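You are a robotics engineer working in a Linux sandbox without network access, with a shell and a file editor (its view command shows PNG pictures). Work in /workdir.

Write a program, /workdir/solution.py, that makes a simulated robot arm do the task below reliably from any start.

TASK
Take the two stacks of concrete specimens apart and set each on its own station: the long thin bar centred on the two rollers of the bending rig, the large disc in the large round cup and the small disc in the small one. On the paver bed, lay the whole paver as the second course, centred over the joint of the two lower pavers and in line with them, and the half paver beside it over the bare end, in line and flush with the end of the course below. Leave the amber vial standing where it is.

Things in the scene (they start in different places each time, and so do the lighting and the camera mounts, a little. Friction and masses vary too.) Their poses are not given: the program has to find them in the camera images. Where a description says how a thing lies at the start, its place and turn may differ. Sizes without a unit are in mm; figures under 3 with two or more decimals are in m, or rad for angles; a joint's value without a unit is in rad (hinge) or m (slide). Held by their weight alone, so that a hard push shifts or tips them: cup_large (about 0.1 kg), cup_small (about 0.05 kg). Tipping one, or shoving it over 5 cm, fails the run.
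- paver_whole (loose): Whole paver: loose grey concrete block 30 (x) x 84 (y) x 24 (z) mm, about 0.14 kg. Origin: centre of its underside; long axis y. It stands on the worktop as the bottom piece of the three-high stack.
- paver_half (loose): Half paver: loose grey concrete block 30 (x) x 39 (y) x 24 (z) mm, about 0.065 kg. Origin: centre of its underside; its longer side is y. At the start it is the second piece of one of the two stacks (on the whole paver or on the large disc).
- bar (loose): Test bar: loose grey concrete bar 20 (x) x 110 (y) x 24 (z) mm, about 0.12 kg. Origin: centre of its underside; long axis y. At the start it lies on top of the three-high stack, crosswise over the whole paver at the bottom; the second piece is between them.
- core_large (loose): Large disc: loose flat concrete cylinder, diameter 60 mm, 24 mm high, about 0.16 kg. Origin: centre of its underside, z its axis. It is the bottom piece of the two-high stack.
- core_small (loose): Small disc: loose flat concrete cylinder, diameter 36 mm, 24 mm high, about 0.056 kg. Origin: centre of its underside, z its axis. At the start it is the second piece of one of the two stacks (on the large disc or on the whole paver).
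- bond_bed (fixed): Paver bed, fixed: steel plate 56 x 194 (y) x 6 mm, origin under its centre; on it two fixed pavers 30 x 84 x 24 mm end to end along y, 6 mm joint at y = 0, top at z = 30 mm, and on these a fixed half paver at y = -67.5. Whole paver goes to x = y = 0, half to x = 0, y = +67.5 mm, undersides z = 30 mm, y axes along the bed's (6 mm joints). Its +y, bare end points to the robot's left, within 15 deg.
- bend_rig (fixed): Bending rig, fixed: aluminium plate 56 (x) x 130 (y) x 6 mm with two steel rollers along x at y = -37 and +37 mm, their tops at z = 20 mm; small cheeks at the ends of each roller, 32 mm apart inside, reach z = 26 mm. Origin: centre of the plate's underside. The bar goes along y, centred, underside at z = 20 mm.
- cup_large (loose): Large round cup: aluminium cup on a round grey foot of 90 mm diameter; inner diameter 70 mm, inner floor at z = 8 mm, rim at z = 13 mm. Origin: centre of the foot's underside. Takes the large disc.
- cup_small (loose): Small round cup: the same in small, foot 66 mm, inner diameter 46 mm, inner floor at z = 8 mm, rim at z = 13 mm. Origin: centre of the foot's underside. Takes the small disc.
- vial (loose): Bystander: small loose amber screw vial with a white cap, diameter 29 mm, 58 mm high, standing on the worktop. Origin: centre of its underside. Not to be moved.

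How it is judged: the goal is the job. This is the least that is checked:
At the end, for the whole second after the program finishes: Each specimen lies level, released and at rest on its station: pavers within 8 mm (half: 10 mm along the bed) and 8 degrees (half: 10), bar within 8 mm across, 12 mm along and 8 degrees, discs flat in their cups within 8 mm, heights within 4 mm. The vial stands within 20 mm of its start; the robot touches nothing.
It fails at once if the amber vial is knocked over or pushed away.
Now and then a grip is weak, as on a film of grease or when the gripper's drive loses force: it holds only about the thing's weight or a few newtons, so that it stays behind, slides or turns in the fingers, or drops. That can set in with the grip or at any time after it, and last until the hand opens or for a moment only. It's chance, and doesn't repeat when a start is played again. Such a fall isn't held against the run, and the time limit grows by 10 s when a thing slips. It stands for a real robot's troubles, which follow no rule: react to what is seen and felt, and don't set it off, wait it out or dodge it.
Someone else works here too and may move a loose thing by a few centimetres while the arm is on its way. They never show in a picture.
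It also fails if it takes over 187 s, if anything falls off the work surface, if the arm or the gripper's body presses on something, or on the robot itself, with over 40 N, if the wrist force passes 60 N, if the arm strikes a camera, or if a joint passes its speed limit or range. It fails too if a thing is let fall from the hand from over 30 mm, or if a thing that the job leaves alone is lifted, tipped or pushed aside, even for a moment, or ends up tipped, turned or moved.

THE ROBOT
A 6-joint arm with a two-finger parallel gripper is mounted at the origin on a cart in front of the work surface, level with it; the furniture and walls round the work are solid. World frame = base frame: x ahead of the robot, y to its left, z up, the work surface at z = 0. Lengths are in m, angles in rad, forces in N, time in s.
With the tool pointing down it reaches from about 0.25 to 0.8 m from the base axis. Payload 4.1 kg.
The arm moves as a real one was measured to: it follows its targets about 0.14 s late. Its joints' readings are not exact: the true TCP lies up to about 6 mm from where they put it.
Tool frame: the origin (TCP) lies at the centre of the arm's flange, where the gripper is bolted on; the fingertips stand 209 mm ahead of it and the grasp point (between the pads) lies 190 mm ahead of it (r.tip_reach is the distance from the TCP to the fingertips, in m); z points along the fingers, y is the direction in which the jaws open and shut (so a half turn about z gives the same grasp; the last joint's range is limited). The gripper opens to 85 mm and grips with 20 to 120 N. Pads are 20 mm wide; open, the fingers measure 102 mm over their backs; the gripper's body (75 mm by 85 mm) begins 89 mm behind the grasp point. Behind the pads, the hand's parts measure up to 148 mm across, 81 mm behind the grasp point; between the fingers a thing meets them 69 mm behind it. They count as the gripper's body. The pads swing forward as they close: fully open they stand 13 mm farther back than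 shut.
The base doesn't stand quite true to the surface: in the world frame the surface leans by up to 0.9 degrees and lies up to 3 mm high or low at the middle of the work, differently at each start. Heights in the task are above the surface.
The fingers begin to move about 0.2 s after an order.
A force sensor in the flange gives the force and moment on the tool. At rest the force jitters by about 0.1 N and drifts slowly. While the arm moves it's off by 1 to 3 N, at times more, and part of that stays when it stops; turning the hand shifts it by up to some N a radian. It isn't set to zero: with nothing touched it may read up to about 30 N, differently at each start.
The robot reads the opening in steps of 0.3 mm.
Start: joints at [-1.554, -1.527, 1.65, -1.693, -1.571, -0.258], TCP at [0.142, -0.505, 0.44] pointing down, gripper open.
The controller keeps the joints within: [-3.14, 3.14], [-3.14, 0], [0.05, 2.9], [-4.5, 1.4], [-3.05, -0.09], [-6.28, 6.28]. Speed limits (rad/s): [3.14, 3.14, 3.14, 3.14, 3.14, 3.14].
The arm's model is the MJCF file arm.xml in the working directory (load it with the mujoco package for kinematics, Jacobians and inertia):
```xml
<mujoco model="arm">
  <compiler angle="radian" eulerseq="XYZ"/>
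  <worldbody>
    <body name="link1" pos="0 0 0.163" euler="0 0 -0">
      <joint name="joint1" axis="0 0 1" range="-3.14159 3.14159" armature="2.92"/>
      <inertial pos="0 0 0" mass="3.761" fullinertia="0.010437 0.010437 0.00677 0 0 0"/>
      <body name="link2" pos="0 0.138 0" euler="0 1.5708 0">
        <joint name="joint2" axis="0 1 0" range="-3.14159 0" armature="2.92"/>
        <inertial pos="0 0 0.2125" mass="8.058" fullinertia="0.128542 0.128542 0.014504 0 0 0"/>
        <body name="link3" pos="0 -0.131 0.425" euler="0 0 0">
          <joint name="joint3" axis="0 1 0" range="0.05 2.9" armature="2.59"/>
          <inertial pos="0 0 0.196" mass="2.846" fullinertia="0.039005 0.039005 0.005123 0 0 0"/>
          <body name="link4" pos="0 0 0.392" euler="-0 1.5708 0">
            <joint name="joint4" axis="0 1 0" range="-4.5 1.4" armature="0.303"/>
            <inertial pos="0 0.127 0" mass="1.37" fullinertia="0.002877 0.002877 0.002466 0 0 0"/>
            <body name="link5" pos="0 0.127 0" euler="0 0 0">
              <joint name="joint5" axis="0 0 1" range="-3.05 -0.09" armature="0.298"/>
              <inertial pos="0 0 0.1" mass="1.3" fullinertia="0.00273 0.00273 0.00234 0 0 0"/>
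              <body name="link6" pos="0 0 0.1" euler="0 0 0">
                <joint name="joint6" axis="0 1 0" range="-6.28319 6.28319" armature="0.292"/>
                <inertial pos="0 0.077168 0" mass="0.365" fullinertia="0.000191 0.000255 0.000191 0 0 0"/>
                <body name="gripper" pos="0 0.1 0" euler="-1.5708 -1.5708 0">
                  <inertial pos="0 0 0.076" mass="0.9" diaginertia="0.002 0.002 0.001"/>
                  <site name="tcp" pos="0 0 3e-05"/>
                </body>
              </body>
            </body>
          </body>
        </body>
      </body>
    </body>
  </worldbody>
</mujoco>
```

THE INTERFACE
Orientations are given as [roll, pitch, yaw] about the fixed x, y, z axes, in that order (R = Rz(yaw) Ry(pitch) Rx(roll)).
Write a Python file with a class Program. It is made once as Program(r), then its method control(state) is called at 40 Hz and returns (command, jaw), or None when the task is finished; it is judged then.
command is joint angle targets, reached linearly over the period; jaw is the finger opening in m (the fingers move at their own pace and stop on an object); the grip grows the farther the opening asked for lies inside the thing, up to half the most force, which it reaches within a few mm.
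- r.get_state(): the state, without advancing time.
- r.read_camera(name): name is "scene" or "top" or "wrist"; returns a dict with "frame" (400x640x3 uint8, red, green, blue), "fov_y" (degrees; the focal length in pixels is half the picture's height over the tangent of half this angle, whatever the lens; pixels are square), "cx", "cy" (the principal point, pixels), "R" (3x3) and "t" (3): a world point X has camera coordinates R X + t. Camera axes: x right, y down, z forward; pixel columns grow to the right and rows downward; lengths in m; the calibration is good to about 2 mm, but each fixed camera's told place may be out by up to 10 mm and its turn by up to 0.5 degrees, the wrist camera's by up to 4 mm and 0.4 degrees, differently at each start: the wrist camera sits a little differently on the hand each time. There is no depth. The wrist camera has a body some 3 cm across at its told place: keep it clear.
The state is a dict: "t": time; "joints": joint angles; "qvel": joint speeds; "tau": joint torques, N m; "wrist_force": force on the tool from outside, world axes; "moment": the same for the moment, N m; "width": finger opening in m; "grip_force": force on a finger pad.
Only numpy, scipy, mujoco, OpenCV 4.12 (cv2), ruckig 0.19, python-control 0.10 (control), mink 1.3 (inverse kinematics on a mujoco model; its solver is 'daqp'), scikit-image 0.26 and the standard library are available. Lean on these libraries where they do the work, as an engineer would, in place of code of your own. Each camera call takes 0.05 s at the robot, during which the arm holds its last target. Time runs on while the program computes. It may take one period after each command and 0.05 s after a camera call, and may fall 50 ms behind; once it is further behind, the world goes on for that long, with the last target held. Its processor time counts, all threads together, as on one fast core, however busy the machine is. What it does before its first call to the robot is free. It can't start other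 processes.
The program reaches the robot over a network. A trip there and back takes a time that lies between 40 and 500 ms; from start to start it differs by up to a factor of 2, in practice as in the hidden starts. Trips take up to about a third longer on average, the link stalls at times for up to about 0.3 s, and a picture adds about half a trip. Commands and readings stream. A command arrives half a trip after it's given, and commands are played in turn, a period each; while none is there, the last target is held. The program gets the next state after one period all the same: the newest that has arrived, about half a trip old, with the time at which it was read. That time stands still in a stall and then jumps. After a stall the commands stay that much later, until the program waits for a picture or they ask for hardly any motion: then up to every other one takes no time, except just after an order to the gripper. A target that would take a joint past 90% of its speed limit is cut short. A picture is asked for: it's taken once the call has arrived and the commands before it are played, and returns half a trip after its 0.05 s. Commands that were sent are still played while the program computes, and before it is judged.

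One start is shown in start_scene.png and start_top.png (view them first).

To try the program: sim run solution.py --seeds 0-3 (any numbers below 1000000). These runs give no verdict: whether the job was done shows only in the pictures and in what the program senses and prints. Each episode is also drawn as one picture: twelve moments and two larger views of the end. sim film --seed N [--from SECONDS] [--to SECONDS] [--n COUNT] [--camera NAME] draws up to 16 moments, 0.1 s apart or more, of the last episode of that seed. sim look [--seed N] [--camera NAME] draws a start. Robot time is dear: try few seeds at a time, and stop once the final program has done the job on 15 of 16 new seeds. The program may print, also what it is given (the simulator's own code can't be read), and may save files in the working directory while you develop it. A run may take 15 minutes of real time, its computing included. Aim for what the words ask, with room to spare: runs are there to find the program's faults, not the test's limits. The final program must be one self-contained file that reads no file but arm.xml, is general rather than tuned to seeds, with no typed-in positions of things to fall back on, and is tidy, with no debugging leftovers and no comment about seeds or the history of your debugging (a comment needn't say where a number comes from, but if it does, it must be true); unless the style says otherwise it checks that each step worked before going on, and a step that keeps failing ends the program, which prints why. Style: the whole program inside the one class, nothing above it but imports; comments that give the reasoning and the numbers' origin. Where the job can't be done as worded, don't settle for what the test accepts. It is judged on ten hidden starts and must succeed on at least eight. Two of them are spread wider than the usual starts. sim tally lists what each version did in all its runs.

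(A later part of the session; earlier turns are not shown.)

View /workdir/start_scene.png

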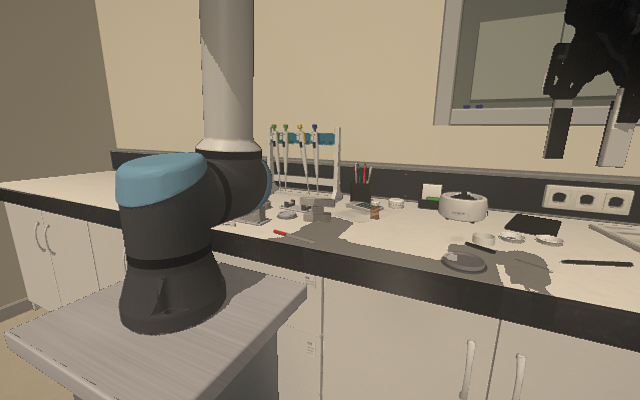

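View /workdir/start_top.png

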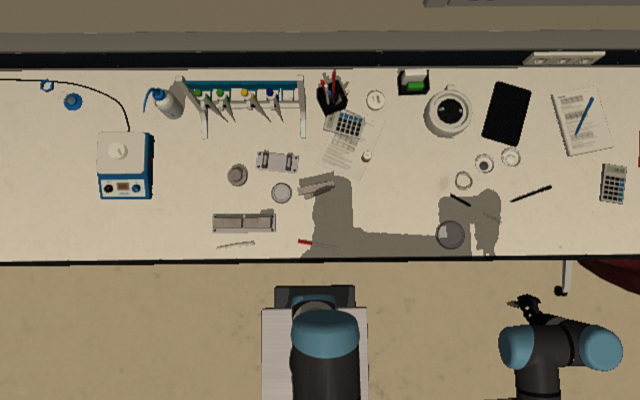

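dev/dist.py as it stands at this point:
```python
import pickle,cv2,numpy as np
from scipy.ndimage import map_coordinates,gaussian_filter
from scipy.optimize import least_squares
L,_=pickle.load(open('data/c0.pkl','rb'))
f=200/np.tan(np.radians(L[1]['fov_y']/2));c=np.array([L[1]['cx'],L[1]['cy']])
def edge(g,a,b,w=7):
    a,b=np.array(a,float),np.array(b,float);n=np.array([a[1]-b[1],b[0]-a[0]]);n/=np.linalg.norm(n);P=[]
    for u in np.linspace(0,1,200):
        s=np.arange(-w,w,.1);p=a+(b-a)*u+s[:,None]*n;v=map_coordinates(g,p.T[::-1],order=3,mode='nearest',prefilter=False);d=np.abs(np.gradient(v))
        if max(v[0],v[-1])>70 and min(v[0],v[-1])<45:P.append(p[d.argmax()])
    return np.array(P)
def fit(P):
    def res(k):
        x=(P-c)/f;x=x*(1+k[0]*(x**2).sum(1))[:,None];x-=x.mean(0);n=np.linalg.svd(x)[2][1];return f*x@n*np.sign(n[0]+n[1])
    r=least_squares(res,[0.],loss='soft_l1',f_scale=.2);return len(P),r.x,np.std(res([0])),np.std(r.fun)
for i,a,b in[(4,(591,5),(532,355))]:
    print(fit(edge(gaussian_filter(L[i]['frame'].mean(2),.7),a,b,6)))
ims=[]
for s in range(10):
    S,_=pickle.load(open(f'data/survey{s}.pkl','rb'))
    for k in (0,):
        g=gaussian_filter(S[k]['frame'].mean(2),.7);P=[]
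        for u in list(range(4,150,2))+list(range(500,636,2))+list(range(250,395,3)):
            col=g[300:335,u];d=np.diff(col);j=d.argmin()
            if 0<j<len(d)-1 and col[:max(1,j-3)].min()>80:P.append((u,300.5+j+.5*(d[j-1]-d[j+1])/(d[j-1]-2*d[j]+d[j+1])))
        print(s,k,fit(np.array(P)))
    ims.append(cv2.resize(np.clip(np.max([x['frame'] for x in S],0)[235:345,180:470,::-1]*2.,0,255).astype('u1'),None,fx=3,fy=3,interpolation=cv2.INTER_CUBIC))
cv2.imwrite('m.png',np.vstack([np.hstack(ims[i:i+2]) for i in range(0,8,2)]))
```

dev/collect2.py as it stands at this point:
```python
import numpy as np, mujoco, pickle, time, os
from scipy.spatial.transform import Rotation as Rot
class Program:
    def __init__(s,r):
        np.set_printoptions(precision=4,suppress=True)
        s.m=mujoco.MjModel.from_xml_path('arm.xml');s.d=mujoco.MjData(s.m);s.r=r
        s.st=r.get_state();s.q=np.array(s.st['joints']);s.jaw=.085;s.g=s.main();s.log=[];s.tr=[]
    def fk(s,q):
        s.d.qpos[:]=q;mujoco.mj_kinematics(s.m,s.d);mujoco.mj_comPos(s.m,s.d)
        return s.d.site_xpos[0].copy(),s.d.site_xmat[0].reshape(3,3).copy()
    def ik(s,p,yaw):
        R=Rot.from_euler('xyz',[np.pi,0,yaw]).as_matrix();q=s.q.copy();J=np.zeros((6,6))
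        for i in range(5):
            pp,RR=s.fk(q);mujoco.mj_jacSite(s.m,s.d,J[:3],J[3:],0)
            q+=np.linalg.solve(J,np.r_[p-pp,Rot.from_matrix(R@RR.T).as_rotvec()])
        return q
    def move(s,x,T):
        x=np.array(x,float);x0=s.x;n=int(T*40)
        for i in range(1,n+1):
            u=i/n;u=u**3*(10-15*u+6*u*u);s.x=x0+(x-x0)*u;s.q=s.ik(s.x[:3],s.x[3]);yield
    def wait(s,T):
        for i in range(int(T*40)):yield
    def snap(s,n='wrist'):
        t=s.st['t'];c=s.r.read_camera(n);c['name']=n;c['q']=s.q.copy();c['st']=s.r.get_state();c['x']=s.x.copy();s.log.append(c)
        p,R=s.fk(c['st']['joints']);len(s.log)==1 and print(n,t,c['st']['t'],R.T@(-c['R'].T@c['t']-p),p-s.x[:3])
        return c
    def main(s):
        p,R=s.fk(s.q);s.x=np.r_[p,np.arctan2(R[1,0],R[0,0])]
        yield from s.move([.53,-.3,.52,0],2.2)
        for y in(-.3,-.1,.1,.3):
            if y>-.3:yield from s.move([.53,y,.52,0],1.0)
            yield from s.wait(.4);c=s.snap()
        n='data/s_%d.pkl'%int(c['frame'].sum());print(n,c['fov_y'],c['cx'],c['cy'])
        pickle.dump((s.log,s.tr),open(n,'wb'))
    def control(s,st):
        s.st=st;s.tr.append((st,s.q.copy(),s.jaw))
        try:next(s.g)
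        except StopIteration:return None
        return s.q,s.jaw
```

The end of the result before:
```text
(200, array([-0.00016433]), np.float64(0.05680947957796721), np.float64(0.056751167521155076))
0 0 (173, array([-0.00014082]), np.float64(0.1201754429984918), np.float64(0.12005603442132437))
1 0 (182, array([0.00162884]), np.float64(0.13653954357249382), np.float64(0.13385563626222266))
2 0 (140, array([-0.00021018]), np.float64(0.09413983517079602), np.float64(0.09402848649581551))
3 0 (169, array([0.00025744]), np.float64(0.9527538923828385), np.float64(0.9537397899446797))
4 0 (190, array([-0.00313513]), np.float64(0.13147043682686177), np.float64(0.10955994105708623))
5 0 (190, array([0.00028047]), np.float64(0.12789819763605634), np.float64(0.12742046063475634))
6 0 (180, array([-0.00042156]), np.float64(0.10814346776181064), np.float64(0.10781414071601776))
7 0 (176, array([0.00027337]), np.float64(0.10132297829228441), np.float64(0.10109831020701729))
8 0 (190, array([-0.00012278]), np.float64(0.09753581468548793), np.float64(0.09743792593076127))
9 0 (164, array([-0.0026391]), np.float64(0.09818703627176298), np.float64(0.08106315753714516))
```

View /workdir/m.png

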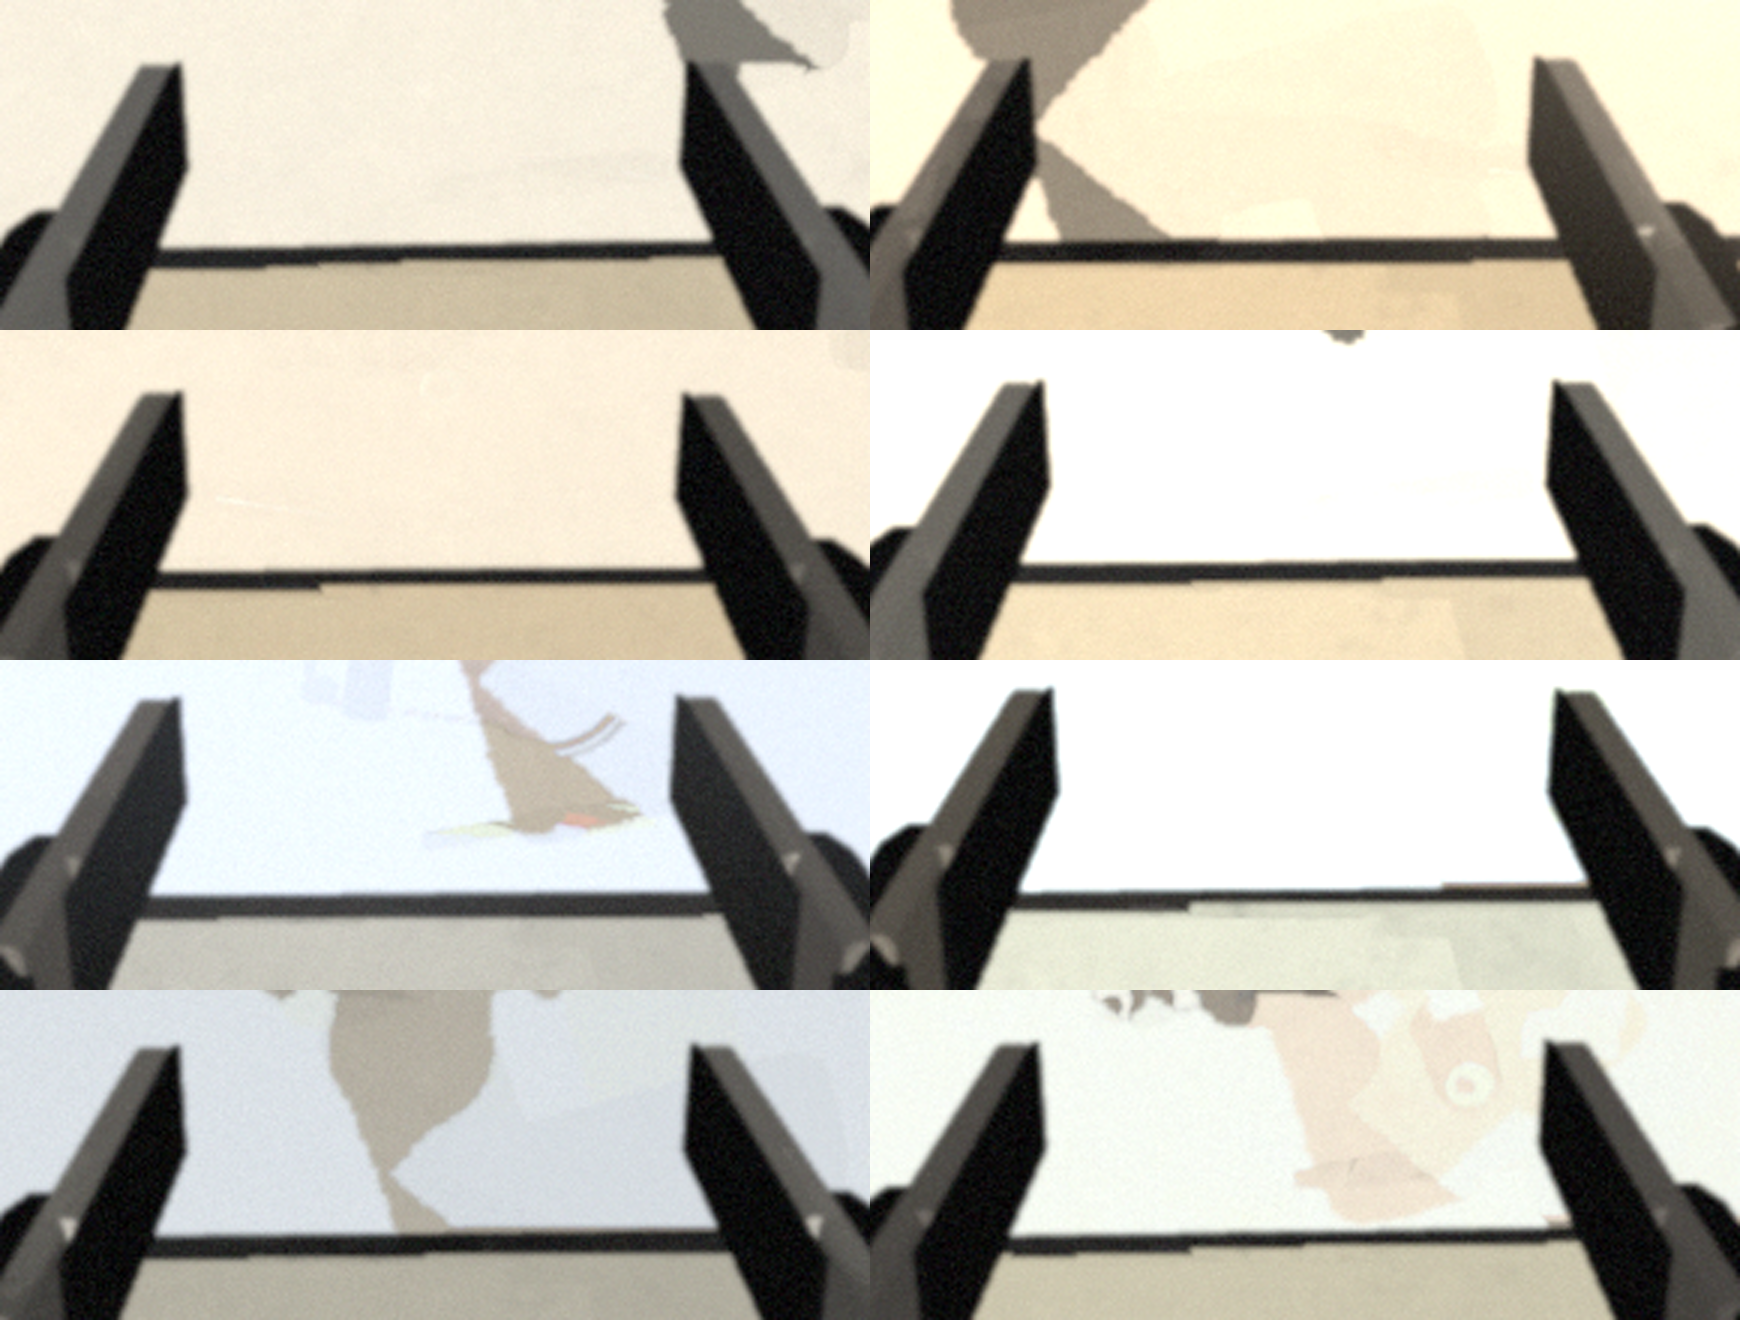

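```bash
cd /workdir; cat > dev/ortho.py <<'E'
import pickle,cv2,numpy as np
L,_=pickle.load(open('data/c0.pkl','rb'))
f=200/np.tan(np.radians(L[1]['fov_y']/2));K=np.array([[f,0,L[1]['cx']],[0,f,L[1]['cy']],[0,0,1]])
def ortho(c,uv,z,half,ang=0):
    C=-c['R'].T@c['t'];d=c['R'].T@np.linalg.solve(K,[*uv,1]);P=C+d*(z-C[2])/d[2];s=half/400
    ex=np.array([-np.sin(ang),np.cos(ang),0])*-1;ey=-np.array([np.cos(ang),np.sin(ang),0])
    ex,ey=-ey*-1,-ex*-1
    ex=np.array([-np.cos(ang),-np.sin(ang),0]);ey=np.array([-np.sin(ang),np.cos(ang),0])
    H=K@np.c_[c['R']@ex*s,c['R']@ey*s,c['R']@(P-400*s*(ex+ey))+c['t']]
    a=cv2.warpPerspective(np.clip(c['frame'][:,:,::-1]*1.7,0,255).astype('u1'),H,(800,800),flags=cv2.WARP_INVERSE_MAP|cv2.INTER_CUBIC)
    for k in np.arange(-10,11)*.01:
        p=int(400+k/s);cv2.line(a,(p,0),(p,12),(0,0,255));cv2.line(a,(0,p),(12,p),(0,0,255))
    return a
cv2.imwrite('m.png',np.vstack([np.hstack([ortho(L[4],(329,215),.006,.08,.09),ortho(L[5],(326,213),.013,.05)]),np.hstack([ortho(L[6],(325,208),.006,.1,-.2),ortho(L[9],(320,200),.013,.05)])]))
E
python dev/ortho.py
```

View /workdir/m.png

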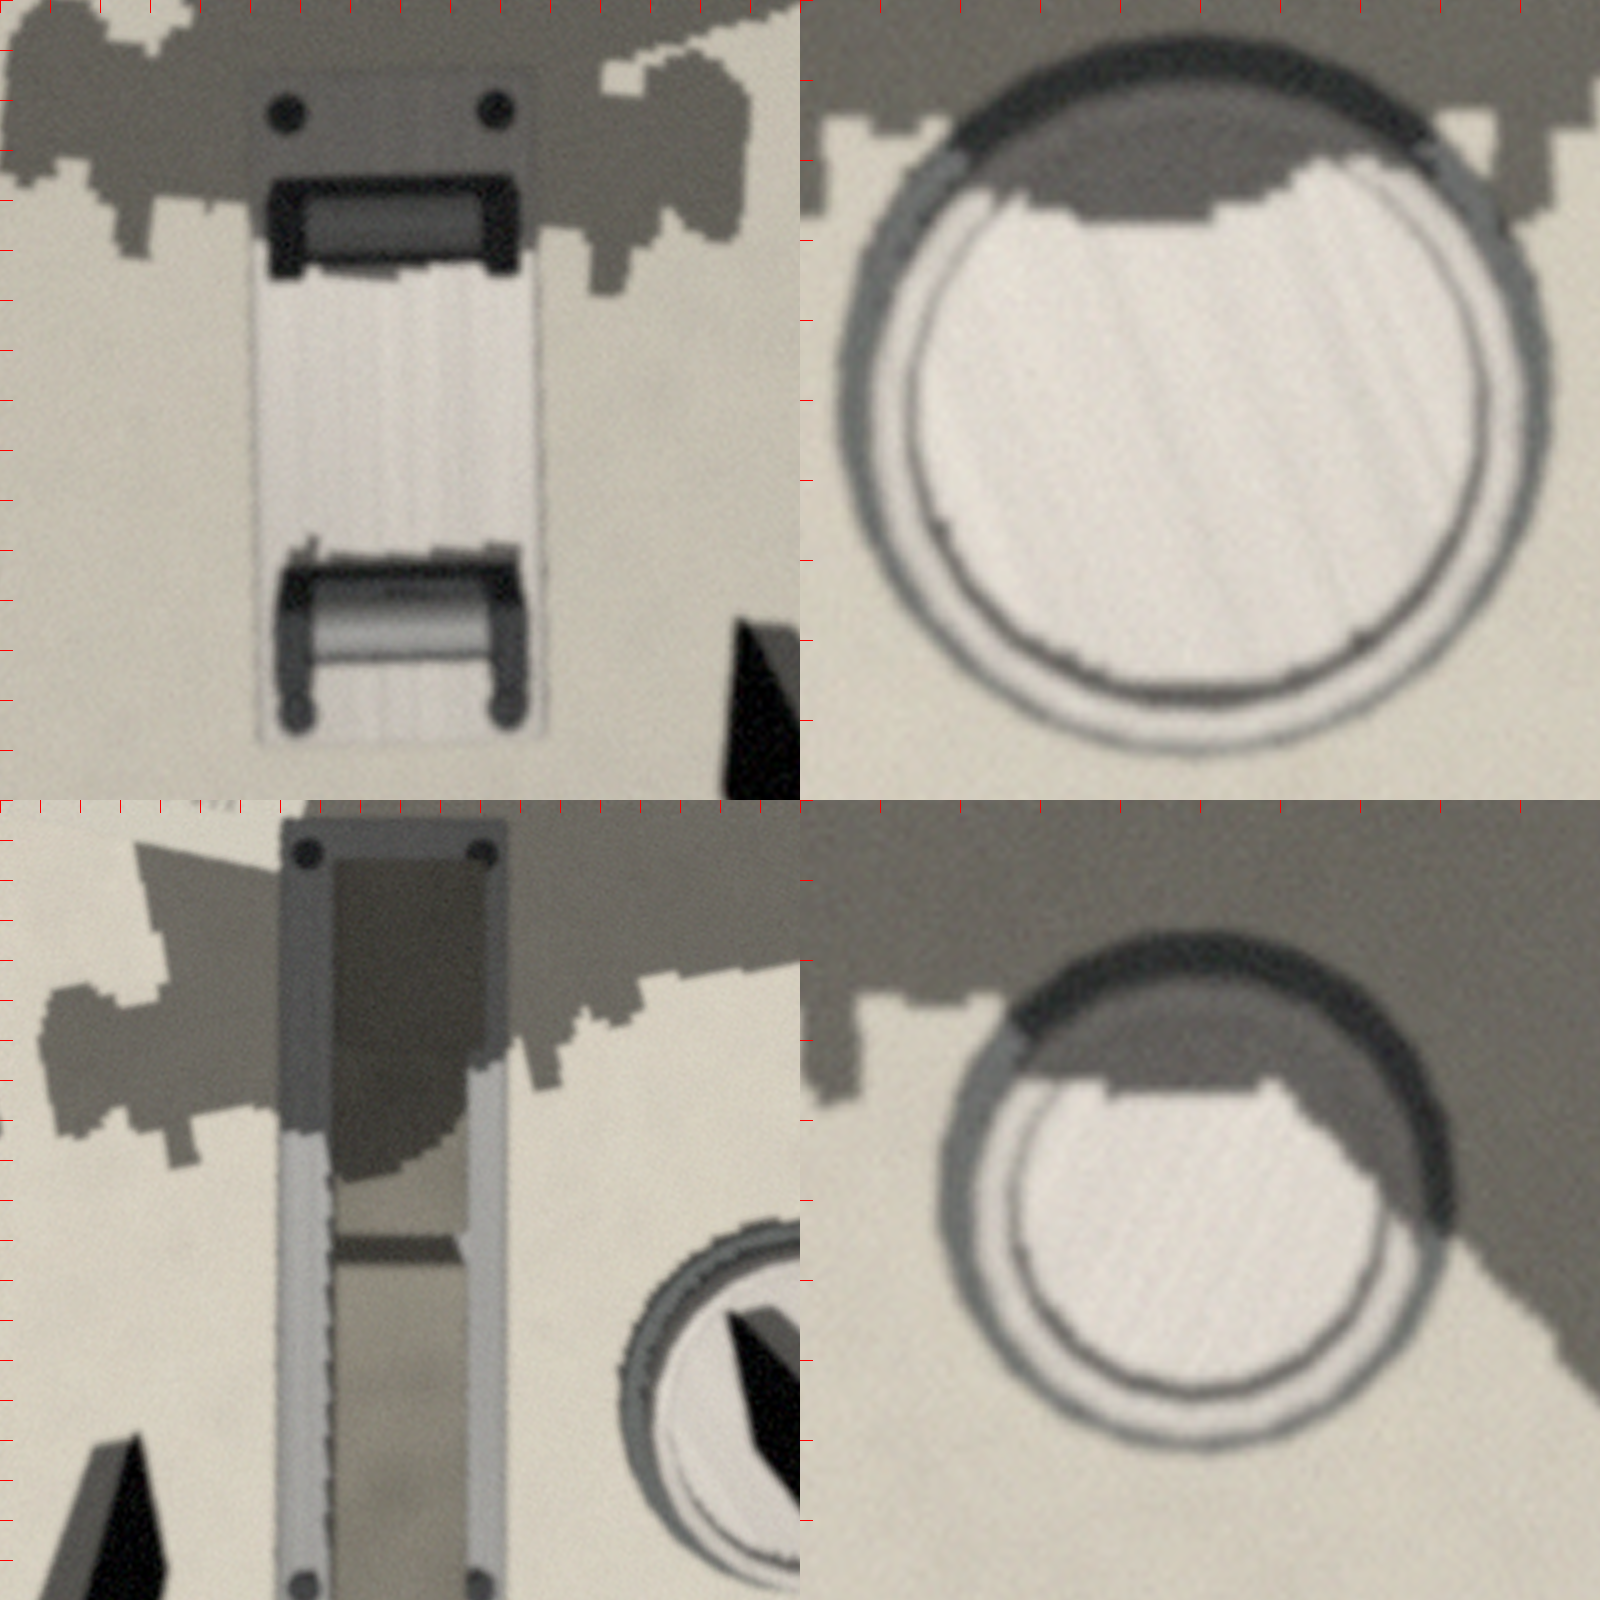

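```bash
cd /workdir; cat > dev/vis.py <<'E'
from types import SimpleNamespace

import cv2
import mink
import mujoco
import numpy as np
import ruckig
from scipy.spatial.transform import Rotation


class Program:
    HEIGHT = 0.024
    # Width (across the jaws) and length of each specimen.
    SIZE = {"bar": (0.020, 0.110), "paver_whole": (0.030, 0.084), "paver_half": (0.030, 0.039),
            "core_large": (0.060, 0.060), "core_small": (0.036, 0.036)}
    DISCS = ("core_large", "core_small")
    ROUND = DISCS + ("cup_large", "cup_small", "vial")
    PAD = 0.011
    TIP_OPEN = 0.1955

    # ------------------------------------------------------------------ models

    def describe_things(self):
        """Each thing as a list of solids: (kind, centre, half sizes, brightness).

        Sizes are the task's; screw heads, cheeks, roller and cup walls, and the brightness
        (the worktop's is 1), were read off wrist pictures. Solids are given in mm.
        """
        def box(x, y, z0, z1, sx, sy, shade):
            return "box", (x, y, (z0 + z1) / 2), (sx / 2, sy / 2, (z1 - z0) / 2), shade

        def disc(x, y, z0, z1, radius, shade):
            return "cylinder", (x, y, (z0 + z1) / 2), (radius, (z1 - z0) / 2), shade

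        def cup(inner):
            return [disc(0, 0, 0, 4, inner + 10, 0.5), disc(0, 0, 4, 8, inner + 4, 1.05),
                    ("ring", (0, 0, 8.5), (inner, inner + 5, 4.5), 1.05)]

        concrete, corners = 0.65, [(i, j) for i in (-1, 1) for j in (-1, 1)]
        solids = {}
        for name, (width, length) in self.SIZE.items():
            solids[name] = [disc(0, 0, 0, 24, width * 500, concrete) if name in self.DISCS
                            else box(0, 0, 0, 24, width * 1000, length * 1000, concrete)]
        solids["bond_bed"] = (
            [box(0, 0, 0, 6, 56, 194, 0.8), box(0, -67.5, 30, 54, 30, 39, concrete)]
            + [box(0, y, 6, 30, 30, 84, concrete) for y in (-45, 45)]
            + [disc(22 * i, 91 * j, 6, 8, 3.7, 0.3) for i, j in corners])
        solids["bend_rig"] = (
            [box(0, 0, 0, 6, 56, 130, 1.05)]
            + [box(0, y, 6, 15, 32, 12, 0.5) for y in (-37, 37)]
            + [box(19.5 * i, 37 * j, 6, 26, 7, 16, 0.3) for i, j in corners]
            + [disc(21 * i, 59 * j, 6, 8, 3.7, 0.3) for i, j in corners])
        solids["cup_large"], solids["cup_small"] = cup(35), cup(23)
        solids["vial"] = [disc(0, 0, 0, 45, 14, 0.6), disc(0, 0, 45, 58, 14, 1.1)]
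        # The open fingers, origin between the tips, z up: black pads on dark grey backs.
        solids["fingers"] = (
            [box(0, 43.1 * j, 0, 37, self.PAD * 2000, 1, 0.05) for j in (-1, 1)]
            + [box(0, 46.6 * j, 0, 37, self.PAD * 2000, 6, 0.5) for j in (-1, 1)])
        return solids

    def build_models(self):
        """Sample every thing's edges, and put its solids in a MuJoCo scene to cast rays at."""
        spec, shades = mujoco.MjSpec(), []
        self.edges, self.body = {}, {}
        for name, solids in self.describe_things().items():
            body = spec.worldbody.add_body(mocap=True)
            self.body[name] = len(self.body)
            samples = []
            for kind, centre, half, shade in solids:
                centre, half = np.array(centre) / 1000, np.array(half) / 1000
                if kind == "box":
                    body.add_geom(type=mujoco.mjtGeom.mjGEOM_BOX, pos=centre, size=half)
                    shades.append(shade)
                    samples += self.box_edges(centre, half)
                    continue
                for radius in half[:-1]:
                    samples += [self.circle(centre + [0, 0, z], radius) for z in (-half[-1], half[-1])]
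                if kind == "cylinder":
                    body.add_geom(type=mujoco.mjtGeom.mjGEOM_CYLINDER, pos=centre, size=[*half, 0])
                    shades.append(shade)
                    continue
                for a in np.arange(32) * np.pi / 16:  # MuJoCo has no ring: 32 staves stand in
                    body.add_geom(type=mujoco.mjtGeom.mjGEOM_BOX, quat=[np.cos(a / 2), 0, 0, np.sin(a / 2)],
                                  pos=centre + self.turn(a)[:, 0] * half[:2].mean(),
                                  size=[(half[1] - half[0]) / 2, half[1] * np.pi / 32, half[2]])
                    shades.append(shade)
            self.edges[name] = [np.vstack(part) for part in zip(*samples)]
        self.scene = spec.compile()
        self.scene_data = mujoco.MjData(self.scene)
        self.shade = np.array(shades + [1.0])  # a ray that hits nothing (index -1) sees the worktop

    @staticmethod
    def box_edges(centre, half):
        """Points every 2.5 mm along a box's twelve edges, with their directions."""
        edges = []
        for axis in range(3):
            count = int(2 * half[axis] / 0.0025)
            for i, j in [(i, j) for i in (-1, 1) for j in (-1, 1)]:
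                points = np.tile(np.roll([0.0, i, j], axis), (count, 1))
                points[:, axis] = (2 * np.arange(count) + 1 - count) / max(count, 1)
                edges.append((centre + points * half, np.tile(np.eye(3)[axis], (count, 1))))
        return edges

    @staticmethod
    def circle(centre, radius):
        """Points every 2.5 mm round a level circle, with their directions."""
        a = np.linspace(0, 2 * np.pi, int(2 * np.pi * radius / 0.0025), endpoint=False)
        return centre + radius * np.c_[np.cos(a), np.sin(a), 0 * a], np.c_[-np.sin(a), np.cos(a), 0 * a]

    @staticmethod
    def turn(yaw):
        c, s = np.cos(yaw), np.sin(yaw)
        return np.array([[c, -s, 0], [s, c, 0], [0, 0, 1]])

    def pose(self, p, yaw=0.0, R=None):
        return SimpleNamespace(p=np.array(p, float), R=self.turn(yaw) if R is None else R, score=0.0)

    @staticmethod
    def yaw_of(pose):
        """Turn about the vertical, taken from the thing's long (y) axis."""
        return np.arctan2(-pose.R[0, 1], pose.R[1, 1])

    # ------------------------------------------------------------------ vision

    def make_view(self, frame, K, R, centre, width):
        """A picture ready for fitting. R turns world into camera axes.

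        Edges are measured on the logarithm of brightness, so that one has the same strength in
        the arm's shadow as in the light; the offset of 10 grey levels keeps black from being noisy.
        """
        log = np.log(cv2.GaussianBlur(frame.astype(np.float32).mean(2), (0, 0), 0.8) + 10)
        gradient = cv2.merge([cv2.Sobel(log, -1, 1, 0, scale=0.125), cv2.Sobel(log, -1, 0, 1, scale=0.125)])
        free = np.ones(log.shape, np.uint8)
        free[:3] = free[-3:] = free[:, :3] = free[:, -3:] = 0
        if width is not None:
            # Blank the hand: each finger, and the linkage that widens to 148 mm behind it.
            tip, gap = self.tip_reach(width), width / 2 - 0.001
            for side in (-1, 1):
                for rows in ([(gap, tip + 0.001), (gap + 0.010, tip + 0.001), (gap + 0.016, tip - 0.06),
                              (gap, tip - 0.06)],
                             [(gap, tip - 0.036), (gap + 0.020, tip - 0.036), (0.078, tip - 0.085),
                              (0.0, tip - 0.085)]):
                    hull = np.array([(x, side * y, z) for x in (-0.013, 0.013) for y, z in rows])
                    uv = (hull - self.mount_p) @ self.mount_R @ K.T
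                    cv2.fillConvexPoly(free, cv2.convexHull(np.int32(uv[:, :2] / uv[:, 2:])), 0)
        return SimpleNamespace(frame=frame, log=log, gradient=gradient, free=free, K=K, R=R, centre=centre)

    def tip_reach(self, width):
        """Distance from the TCP to the fingertips: the pads swing back 13 mm on an arc as they open."""
        return self.TIP_OPEN + 0.013 * (1 - np.interp(width, [0, 0.03, 0.06, 0.085], [0, 0.1, 0.45, 1]))

    @staticmethod
    def project(view, points):
        uvw = (points - view.centre) @ (view.K @ view.R).T
        return uvw[:, :2] / uvw[:, 2:]

    def stage(self, things):
        """Put the given things in the ray scene, and all others far below the worktop."""
        data = self.scene_data
        data.mocap_pos[:] = [0, 0, -9]
        for name, pose in things.items():
            data.mocap_pos[self.body[name]] = pose.p
            mujoco.mju_mat2Quat(data.mocap_quat[self.body[name]], pose.R.ravel())
        mujoco.mj_kinematics(self.scene, data)
        mujoco.mj_comPos(self.scene, data)

    def expected_edges(self, name, pose, view):
        """The thing's edge samples that should show in a view, and how.

        A ray is cast on each side of every sample. That tells whether it is hidden, and which side
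        is the brighter: upright faces get about half the light of level ones. Returns the points
        (thing's frame), picture normals pointing to the bright side, and weights.
        """
        local, along = self.edges[name]
        points = local @ pose.R.T + pose.p
        uv = self.project(view, points)
        u, v = np.clip(np.rint(uv), 0, [639, 399]).astype(int).T
        keep = view.free[v, u] > 0
        local, along, points, uv = local[keep], along[keep], points[keep], uv[keep]
        count = len(local)
        if count == 0:
            return local, uv, np.zeros(0)
        step = self.project(view, points + 0.001 * along @ pose.R.T) - uv
        length = np.linalg.norm(step, axis=1) + 1e-9
        normal = np.c_[-step[:, 1], step[:, 0]] / length[:, None]
        pixels = np.vstack([uv + 0.8 * normal, uv - 0.8 * normal])
        rays = np.c_[pixels, np.ones(2 * count)] @ np.linalg.inv(view.K @ view.R).T
        rays /= np.linalg.norm(rays, axis=1)[:, None]
        geom, depth, face = np.zeros(2 * count, np.int32), np.zeros(2 * count), np.zeros(6 * count)
        mujoco.mj_multiRay(self.scene, self.scene_data, view.centre, rays.ravel(), None, True, -1,
                           geom, depth, face, 2 * count, 2.0)
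        light = np.where(geom < 0, 1, 0.5 + 0.5 * np.abs(face[2::3]))
        contrast = np.subtract(*np.log(self.shade[geom] * light).reshape(2, -1))
        distance = np.linalg.norm(points - view.centre, axis=1)
        shows = np.where(geom < 0, 9, depth).reshape(2, -1).max(0) > distance - 0.002
        # Samples crowd together on an edge seen end-on; they count by their spacing in the picture.
        spacing = length * distance / (0.001 * view.K[0, 0])
        weight = np.minimum(np.abs(contrast) / 0.4, 1) * np.minimum(spacing, 1) * shows
        keep = weight > 0.2
        return local[keep], (normal * np.sign(contrast)[:, None])[keep], weight[keep]

    @staticmethod
    def edge_response(view, uv, normal):
        """Brightness slope along the normals at uv (N x M x 2), and its agreement with them (-1..1)."""
        gradient = cv2.remap(view.gradient, uv.astype(np.float32), None, cv2.INTER_LINEAR)
        slope = np.einsum("nmk,nk->nm", gradient, normal)
        # 0.02 a pixel is several times the picture noise, and well below a real edge.
        cosine = slope / np.sqrt((gradient ** 2).sum(2) + 0.02 ** 2)
        return slope, cosine * np.abs(cosine)

    def fit(self, name, start, views, others, slack, reach=(4, 3, 2, 2)):
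        """Pull a thing's model onto the edges in the views (robust Gauss-Newton).

        slack: how far the pose may be from the start, as standard deviations of shift and turn in the
        thing's own axes. reach: pixels searched for an edge, round by round. The result's score is
        the share of the expected edges that are there.
        """
        pose, moved = self.pose(start.p, R=start.R), np.zeros(6)
        prior = 1 / np.maximum(slack, 1e-6) ** 2
        for k, pixels in enumerate(reach):
            if k % 2 == 0:
                self.stage({**others, name: pose})
                expected = [(view, *self.expected_edges(name, pose, view)) for view in views]
                expected = [e for e in expected if len(e[1])]
                if not expected:
                    return pose
            offsets = np.arange(-pixels, pixels + 0.1, 0.5)
            rows, errors, weights = [], [], []
            for view, local, normal, weight in expected:
                points = local @ pose.R.T + pose.p
                uv = self.project(view, points)
                slope, match = self.edge_response(view, uv[:, None] + offsets[:, None] * normal[:, None], normal)
                a, b, c = slope[:, :-2], slope[:, 1:-1], slope[:, 2:]
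                merit = match[:, 1:-1] * ((b >= a) & (b > c)) * np.exp(-0.5 * (offsets[1:-1] / pixels) ** 2)
                best = np.arange(len(uv)), merit.argmax(1)
                vertex = 0.25 * (a - c)[best] / np.minimum((a - 2 * b + c)[best], -1e-9)
                errors.append(offsets[1:-1][best[1]] + np.clip(vertex, -0.25, 0.25))
                weights.append(weight * np.maximum(merit[best], 0))
                P = view.K @ view.R
                depth = (points - view.centre) @ P[2]
                shift = (normal @ P[:2] - (normal * uv).sum(1)[:, None] * P[2]) / depth[:, None] @ pose.R
                rows.append(np.c_[shift, np.cross(local, shift)])
            J, error, weight = np.vstack(rows), np.concatenate(errors), np.concatenate(weights)
            delta = np.zeros(6)
            for scale in (pixels / 2, pixels / 3, pixels / 4):
                # Neighbouring samples share their errors, so each counts as good to only 2 pixels.
                w = weight / (1 + ((error - J @ delta) / scale) ** 2) / 2 ** 2
                delta = np.linalg.solve(J.T * w @ J + np.diag(prior), J.T * w @ error - prior * moved)
            moved += delta
            pose.p = pose.p + pose.R @ delta[:3]
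            pose.R = pose.R @ Rotation.from_rotvec(delta[3:]).as_matrix()
        found = total = 0
        for view, local, normal, weight in expected:
            uv = self.project(view, local @ pose.R.T + pose.p)
            found += weight @ np.maximum(self.edge_response(view, uv[:, None], normal)[1][:, 0], -0.3)
            total += weight.sum()
        pose.score = found / (total + 10)  # a handful of samples proves nothing
        return pose

    def outline(self, name):
        """The level edges that pick a thing out from above: [(height, points, directions)]."""
        points, along = self.edges[name]
        heights = {"bond_bed": (0.006, 0.030, 0.054), "bend_rig": (0.006, 0.026), "vial": (0.058,),
                   "cup_large": (0.004, 0.013), "cup_small": (0.004, 0.013)}.get(name, (self.HEIGHT,))
        levels = [(z, (np.abs(points[:, 2] - z) < 1e-6) & (along[:, 2] == 0)) for z in heights]
        return [(z, points[on, :2], along[on, :2]) for z, on in levels]

    def edge_map(self, views, corner, shape, cell, z):
        """Edge directions on the level plane z, averaged over the views.

        Only edges that really are at that height fall in the same place from every viewpoint. A
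        direction is stored as the complex number of twice its angle, which ignores its sign.
        """
        total, seen = np.zeros(shape, np.complex64), np.zeros(shape, np.float32)
        for view in views:
            P = view.K @ view.R
            H = np.c_[P[:, 0] * cell, P[:, 1] * cell, P @ ([*corner, z] - view.centre)]
            log, free = (cv2.warpPerspective(image, H, shape[::-1], flags=cv2.WARP_INVERSE_MAP | cv2.INTER_LINEAR)
                         for image in (view.log, view.free))
            free = cv2.erode(free, None)
            g = cv2.Sobel(log, -1, 1, 0, scale=0.125) + 1j * cv2.Sobel(log, -1, 0, 1, scale=0.125)
            total += free * g * g / (np.abs(g) ** 2 + 0.03 ** 2)
            seen += free
        return total / (seen + 0.5)

    def search(self, name, views, low, high, heights, yaws, count):
        """The most likely poses of an upright thing whose origin lies between low and high (x, y)."""
        cell, levels = 0.002, self.outline(name)
        pad = int(max(np.linalg.norm(points, axis=1).max() for _, points, _ in levels) / cell) + 2
        cols, rows = (np.subtract(high, low) / cell).astype(int) + 1
        shape = (cv2.getOptimalDFTSize(int(rows + 2 * pad)), cv2.getOptimalDFTSize(int(cols + 2 * pad)))
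        corner = np.subtract(low, pad * cell)
        maps = [[fft.fft2(self.edge_map(views, corner, shape, cell, base + z)) for z, _, _ in levels]
                for base in heights]
        scores = np.zeros((len(yaws), len(heights), rows, cols), np.float32)
        for i, yaw in enumerate(yaws):
            templates, R = [], self.turn(yaw)[:2, :2]
            for _, points, along in levels:
                template = np.zeros(shape, np.complex64)
                u, v = (np.rint(points @ R.T / cell).astype(int) + pad).T
                template[v, u] = -(along @ R.T @ [1, 1j]) ** 2
                templates.append(fft.fft2(template).conj())
            for j, spectra in enumerate(maps):
                scores[i, j] = fft.ifft2(sum(m * t for m, t in zip(spectra, templates))).real[:rows, :cols]
        poses = []
        for _ in range(count):
            i, j, v, u = np.unravel_index(scores.argmax(), scores.shape)
            poses.append(self.pose([low[0] + u * cell, low[1] + v * cell, heights[j]], yaws[i]))
            scores[max(i - 3, 0):i + 4, :, max(v - 3, 0):v + 4, max(u - 3, 0):u + 5] = -np.inf
        return poses
E
sed -i 's/^from scipy.spatial/from scipy import fft\nfrom scipy.spatial/' dev/vis.py
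cat > dev/t1.py <<'E'
import sys,pickle,time;sys.path.insert(0,'dev')
from vis import *
np.set_printoptions(precision=4,suppress=True,linewidth=160)
m=mujoco.MjModel.from_xml_path('arm.xml');d=mujoco.MjData(m)
def fk(q):
    d.qpos[:]=q;mujoco.mj_kinematics(m,d);return d.site_xpos[0].copy(),d.site_xmat[0].reshape(3,3).copy()
P=Program();P.build_models()
def Kof(c):
    f=200/np.tan(np.radians(c['fov_y']/2));return np.array([[f,0,c['cx']],[0,f,c['cy']],[0,0,1]])
def draw(P,v,things,sc=2):
    a=cv2.resize(np.clip(v.frame[:,:,::-1]*1.5,0,255).astype('u1'),None,fx=sc,fy=sc,interpolation=cv2.INTER_CUBIC)
    P.stage(things)
    for k,(n,p) in enumerate(things.items()):
        l,_,w=P.expected_edges(n,p,v)
        for u in P.project(v,l@p.R.T+p.p):cv2.circle(a,tuple(np.int32(((u+.5)*sc-.5)*8)),7,[(0,0,255),(0,255,0),(255,0,0),(0,255,255),(255,0,255)][P.body[n]%5],-1,cv2.LINE_AA,3)
    return a
def calib(S):
    c=S[0];p,R=fk(c['st']['joints']);P.mount_p=R.T@(-c['R'].T@c['t']-p);P.mount_R=R.T@c['R'].T
    F=np.diag([1,-1,-1.])
    v=P.make_view(np.max([x['frame'] for x in S],0),Kof(c),P.mount_R.T@F,F@P.mount_p,None);v.free[305:]=0
    st=P.pose([0,0,-P.TIP_OPEN]);r=P.fit('fingers',st,[v],{},[.004]*3+[0,0,0],(10,8,6,4,3,2,2,2))
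    P.mount_p=P.mount_p-F@(r.p-st.p)
    return v,r,F@(r.p-st.p)
if __name__=='__main__':
    ims=[];o=[]
    for s in range(10):
        S,_=pickle.load(open(f'data/survey{s}.pkl','rb'));v,r,off=calib(S);print(s,off*1000,r.score);o.append(off)
        ims.append(draw(P,v,{'fingers':r},4)[940:1280,760:1800])
    print(np.mean(o,0)*1000,np.std(o,0)*1000)
    cv2.imwrite('m.png',np.vstack(ims[:3]))
E
python dev/t1.py
```

View /workdir/m.png

```text
0 [-3.2855  0.4209 -3.8286] 0.7111696992114381
1 [ 2.0589 -0.6825 -1.5339] 0.3149035944006083
2 [-3.9418 -0.1528 -3.0943] 0.7205947268431823
3 [-0.8918 -0.6901 -4.6323] 0.7073130474890182
4 [ 0.0842 -0.6667 -0.2217] 0.6189444196966432
5 [ 1.756   0.1872 -2.1333] 0.6598753316397622
6 [-1.2512  0.5273 -5.4352] 0.7165217274629357
7 [-1.2396 -1.7405 -4.2882] 0.719017051687997
8 [-2.0666 -2.0885 -4.1017] 0.7235676263532684
9 [-0.4495  0.8682 -3.5455] 0.652896961218774
[-0.9227 -0.4017 -3.2815] [1.8308 0.9182 1.4929]
```

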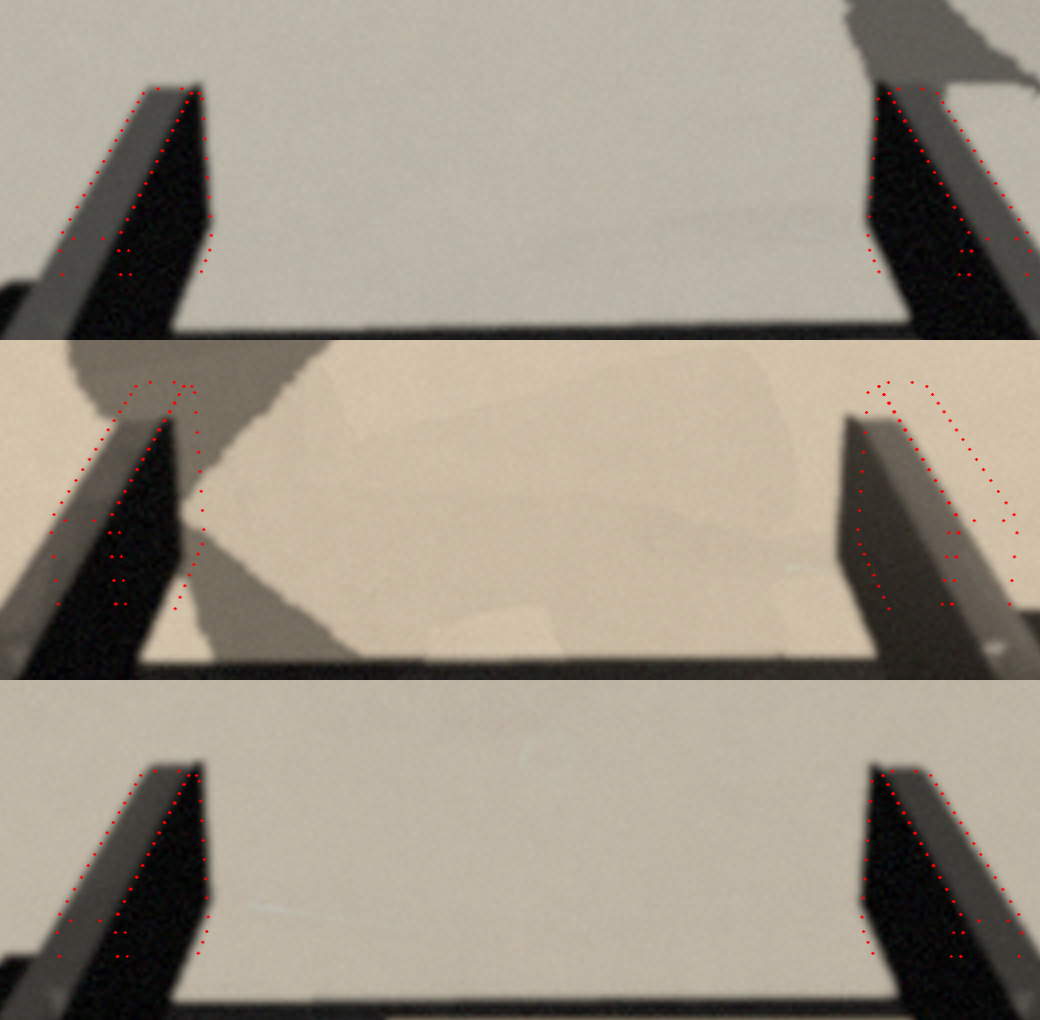

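```bash
cd /workdir; python - <<'E'
s=open('dev/vis.py').read()
a=s.index('        """A picture ready for fitting');b=s.index("        free = np.ones")
s=s[:a]+'''        """A picture ready for fitting. R turns world into camera axes; width is the jaws' opening.

        Edges are judged against the brightness round them, so that one is as strong in the arm's
        shadow as in the light; an offset of 10 grey levels keeps black from being noisy.
        """
        grey = cv2.GaussianBlur(frame.astype(np.float32).mean(2), (0, 0), 0.8) + 10
        log = np.log(grey)
        gradient = cv2.merge([cv2.Sobel(grey, -1, 1, 0, scale=0.125), cv2.Sobel(grey, -1, 0, 1, scale=0.125), grey])
'''+s[b:]
s=s.replace('''        gradient = cv2.remap(view.gradient, uv.astype(np.float32), None, cv2.INTER_LINEAR)
        slope = np.einsum("nmk,nk->nm", gradient, normal)
        # 0.02 a pixel is several times the picture noise, and well below a real edge.
        cosine = slope / np.sqrt((gradient ** 2).sum(2) + 0.02 ** 2)
''','''        sample = cv2.remap(view.gradient, uv.astype(np.float32), None, cv2.INTER_CUBIC,
                           borderMode=cv2.BORDER_REPLICATE)
        slope = np.einsum("nmk,nk->nm", sample[..., :2], normal)
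        # 2 % a pixel is several times the picture noise, and well below a real edge.
        cosine = slope / np.linalg.norm(sample * [1, 1, 0.02], axis=2)
''')
s=s.replace("box(0, 43.1 * j, 0, 37,","box(0, 43.1 * j, 0, 45,").replace("46.6 * j, 0, 37","46.6 * j, 0, 45")
open('dev/vis.py','w').write(s)
s=open('dev/t1.py').read()
s=s.replace("r=P.fit('fingers',st,[v],{},[.004]*3+[0,0,0],(10,8,6,4,3,2,2,2))","r=max((P.fit('fingers',P.pose(st.p+[x,y,0]),[v],{},[.004]*3+[0,0,0],(6,4,3,2,2,2)) for x in(-.003,0,.003) for y in (-.003,0,.003)),key=lambda r:r.score)").replace("v.free[305:]=0","v.free[312:]=0")
open('dev/t1.py','w').write(s)
E
python dev/t1.py
```

View /workdir/m.png

```text
0 [-2.8258  0.3963 -3.0037] 0.788075406837219
1 [-2.0538 -3.3495 -2.1417] 0.7215957584138691
2 [-3.5562 -0.1645 -1.6709] 0.7832061171591519
3 [-0.4714 -0.7008 -3.4621] 0.7265793972650395
4 [ 0.3328 -0.6556  0.9802] 0.6770683087742776
5 [ 2.132   0.2056 -0.4892] 0.6825247598920596
6 [-0.794   0.4394 -4.6739] 0.7473767690793304
7 [-0.8214 -1.7518 -3.0726] 0.724527603853435
8 [-1.6498 -2.0511 -2.7416] 0.7467640452499853
9 [-0.2267  0.8738 -2.3362] 0.7276926230768938
[-0.9934 -0.6758 -2.2612] [1.5472 1.2662 1.5073]
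```

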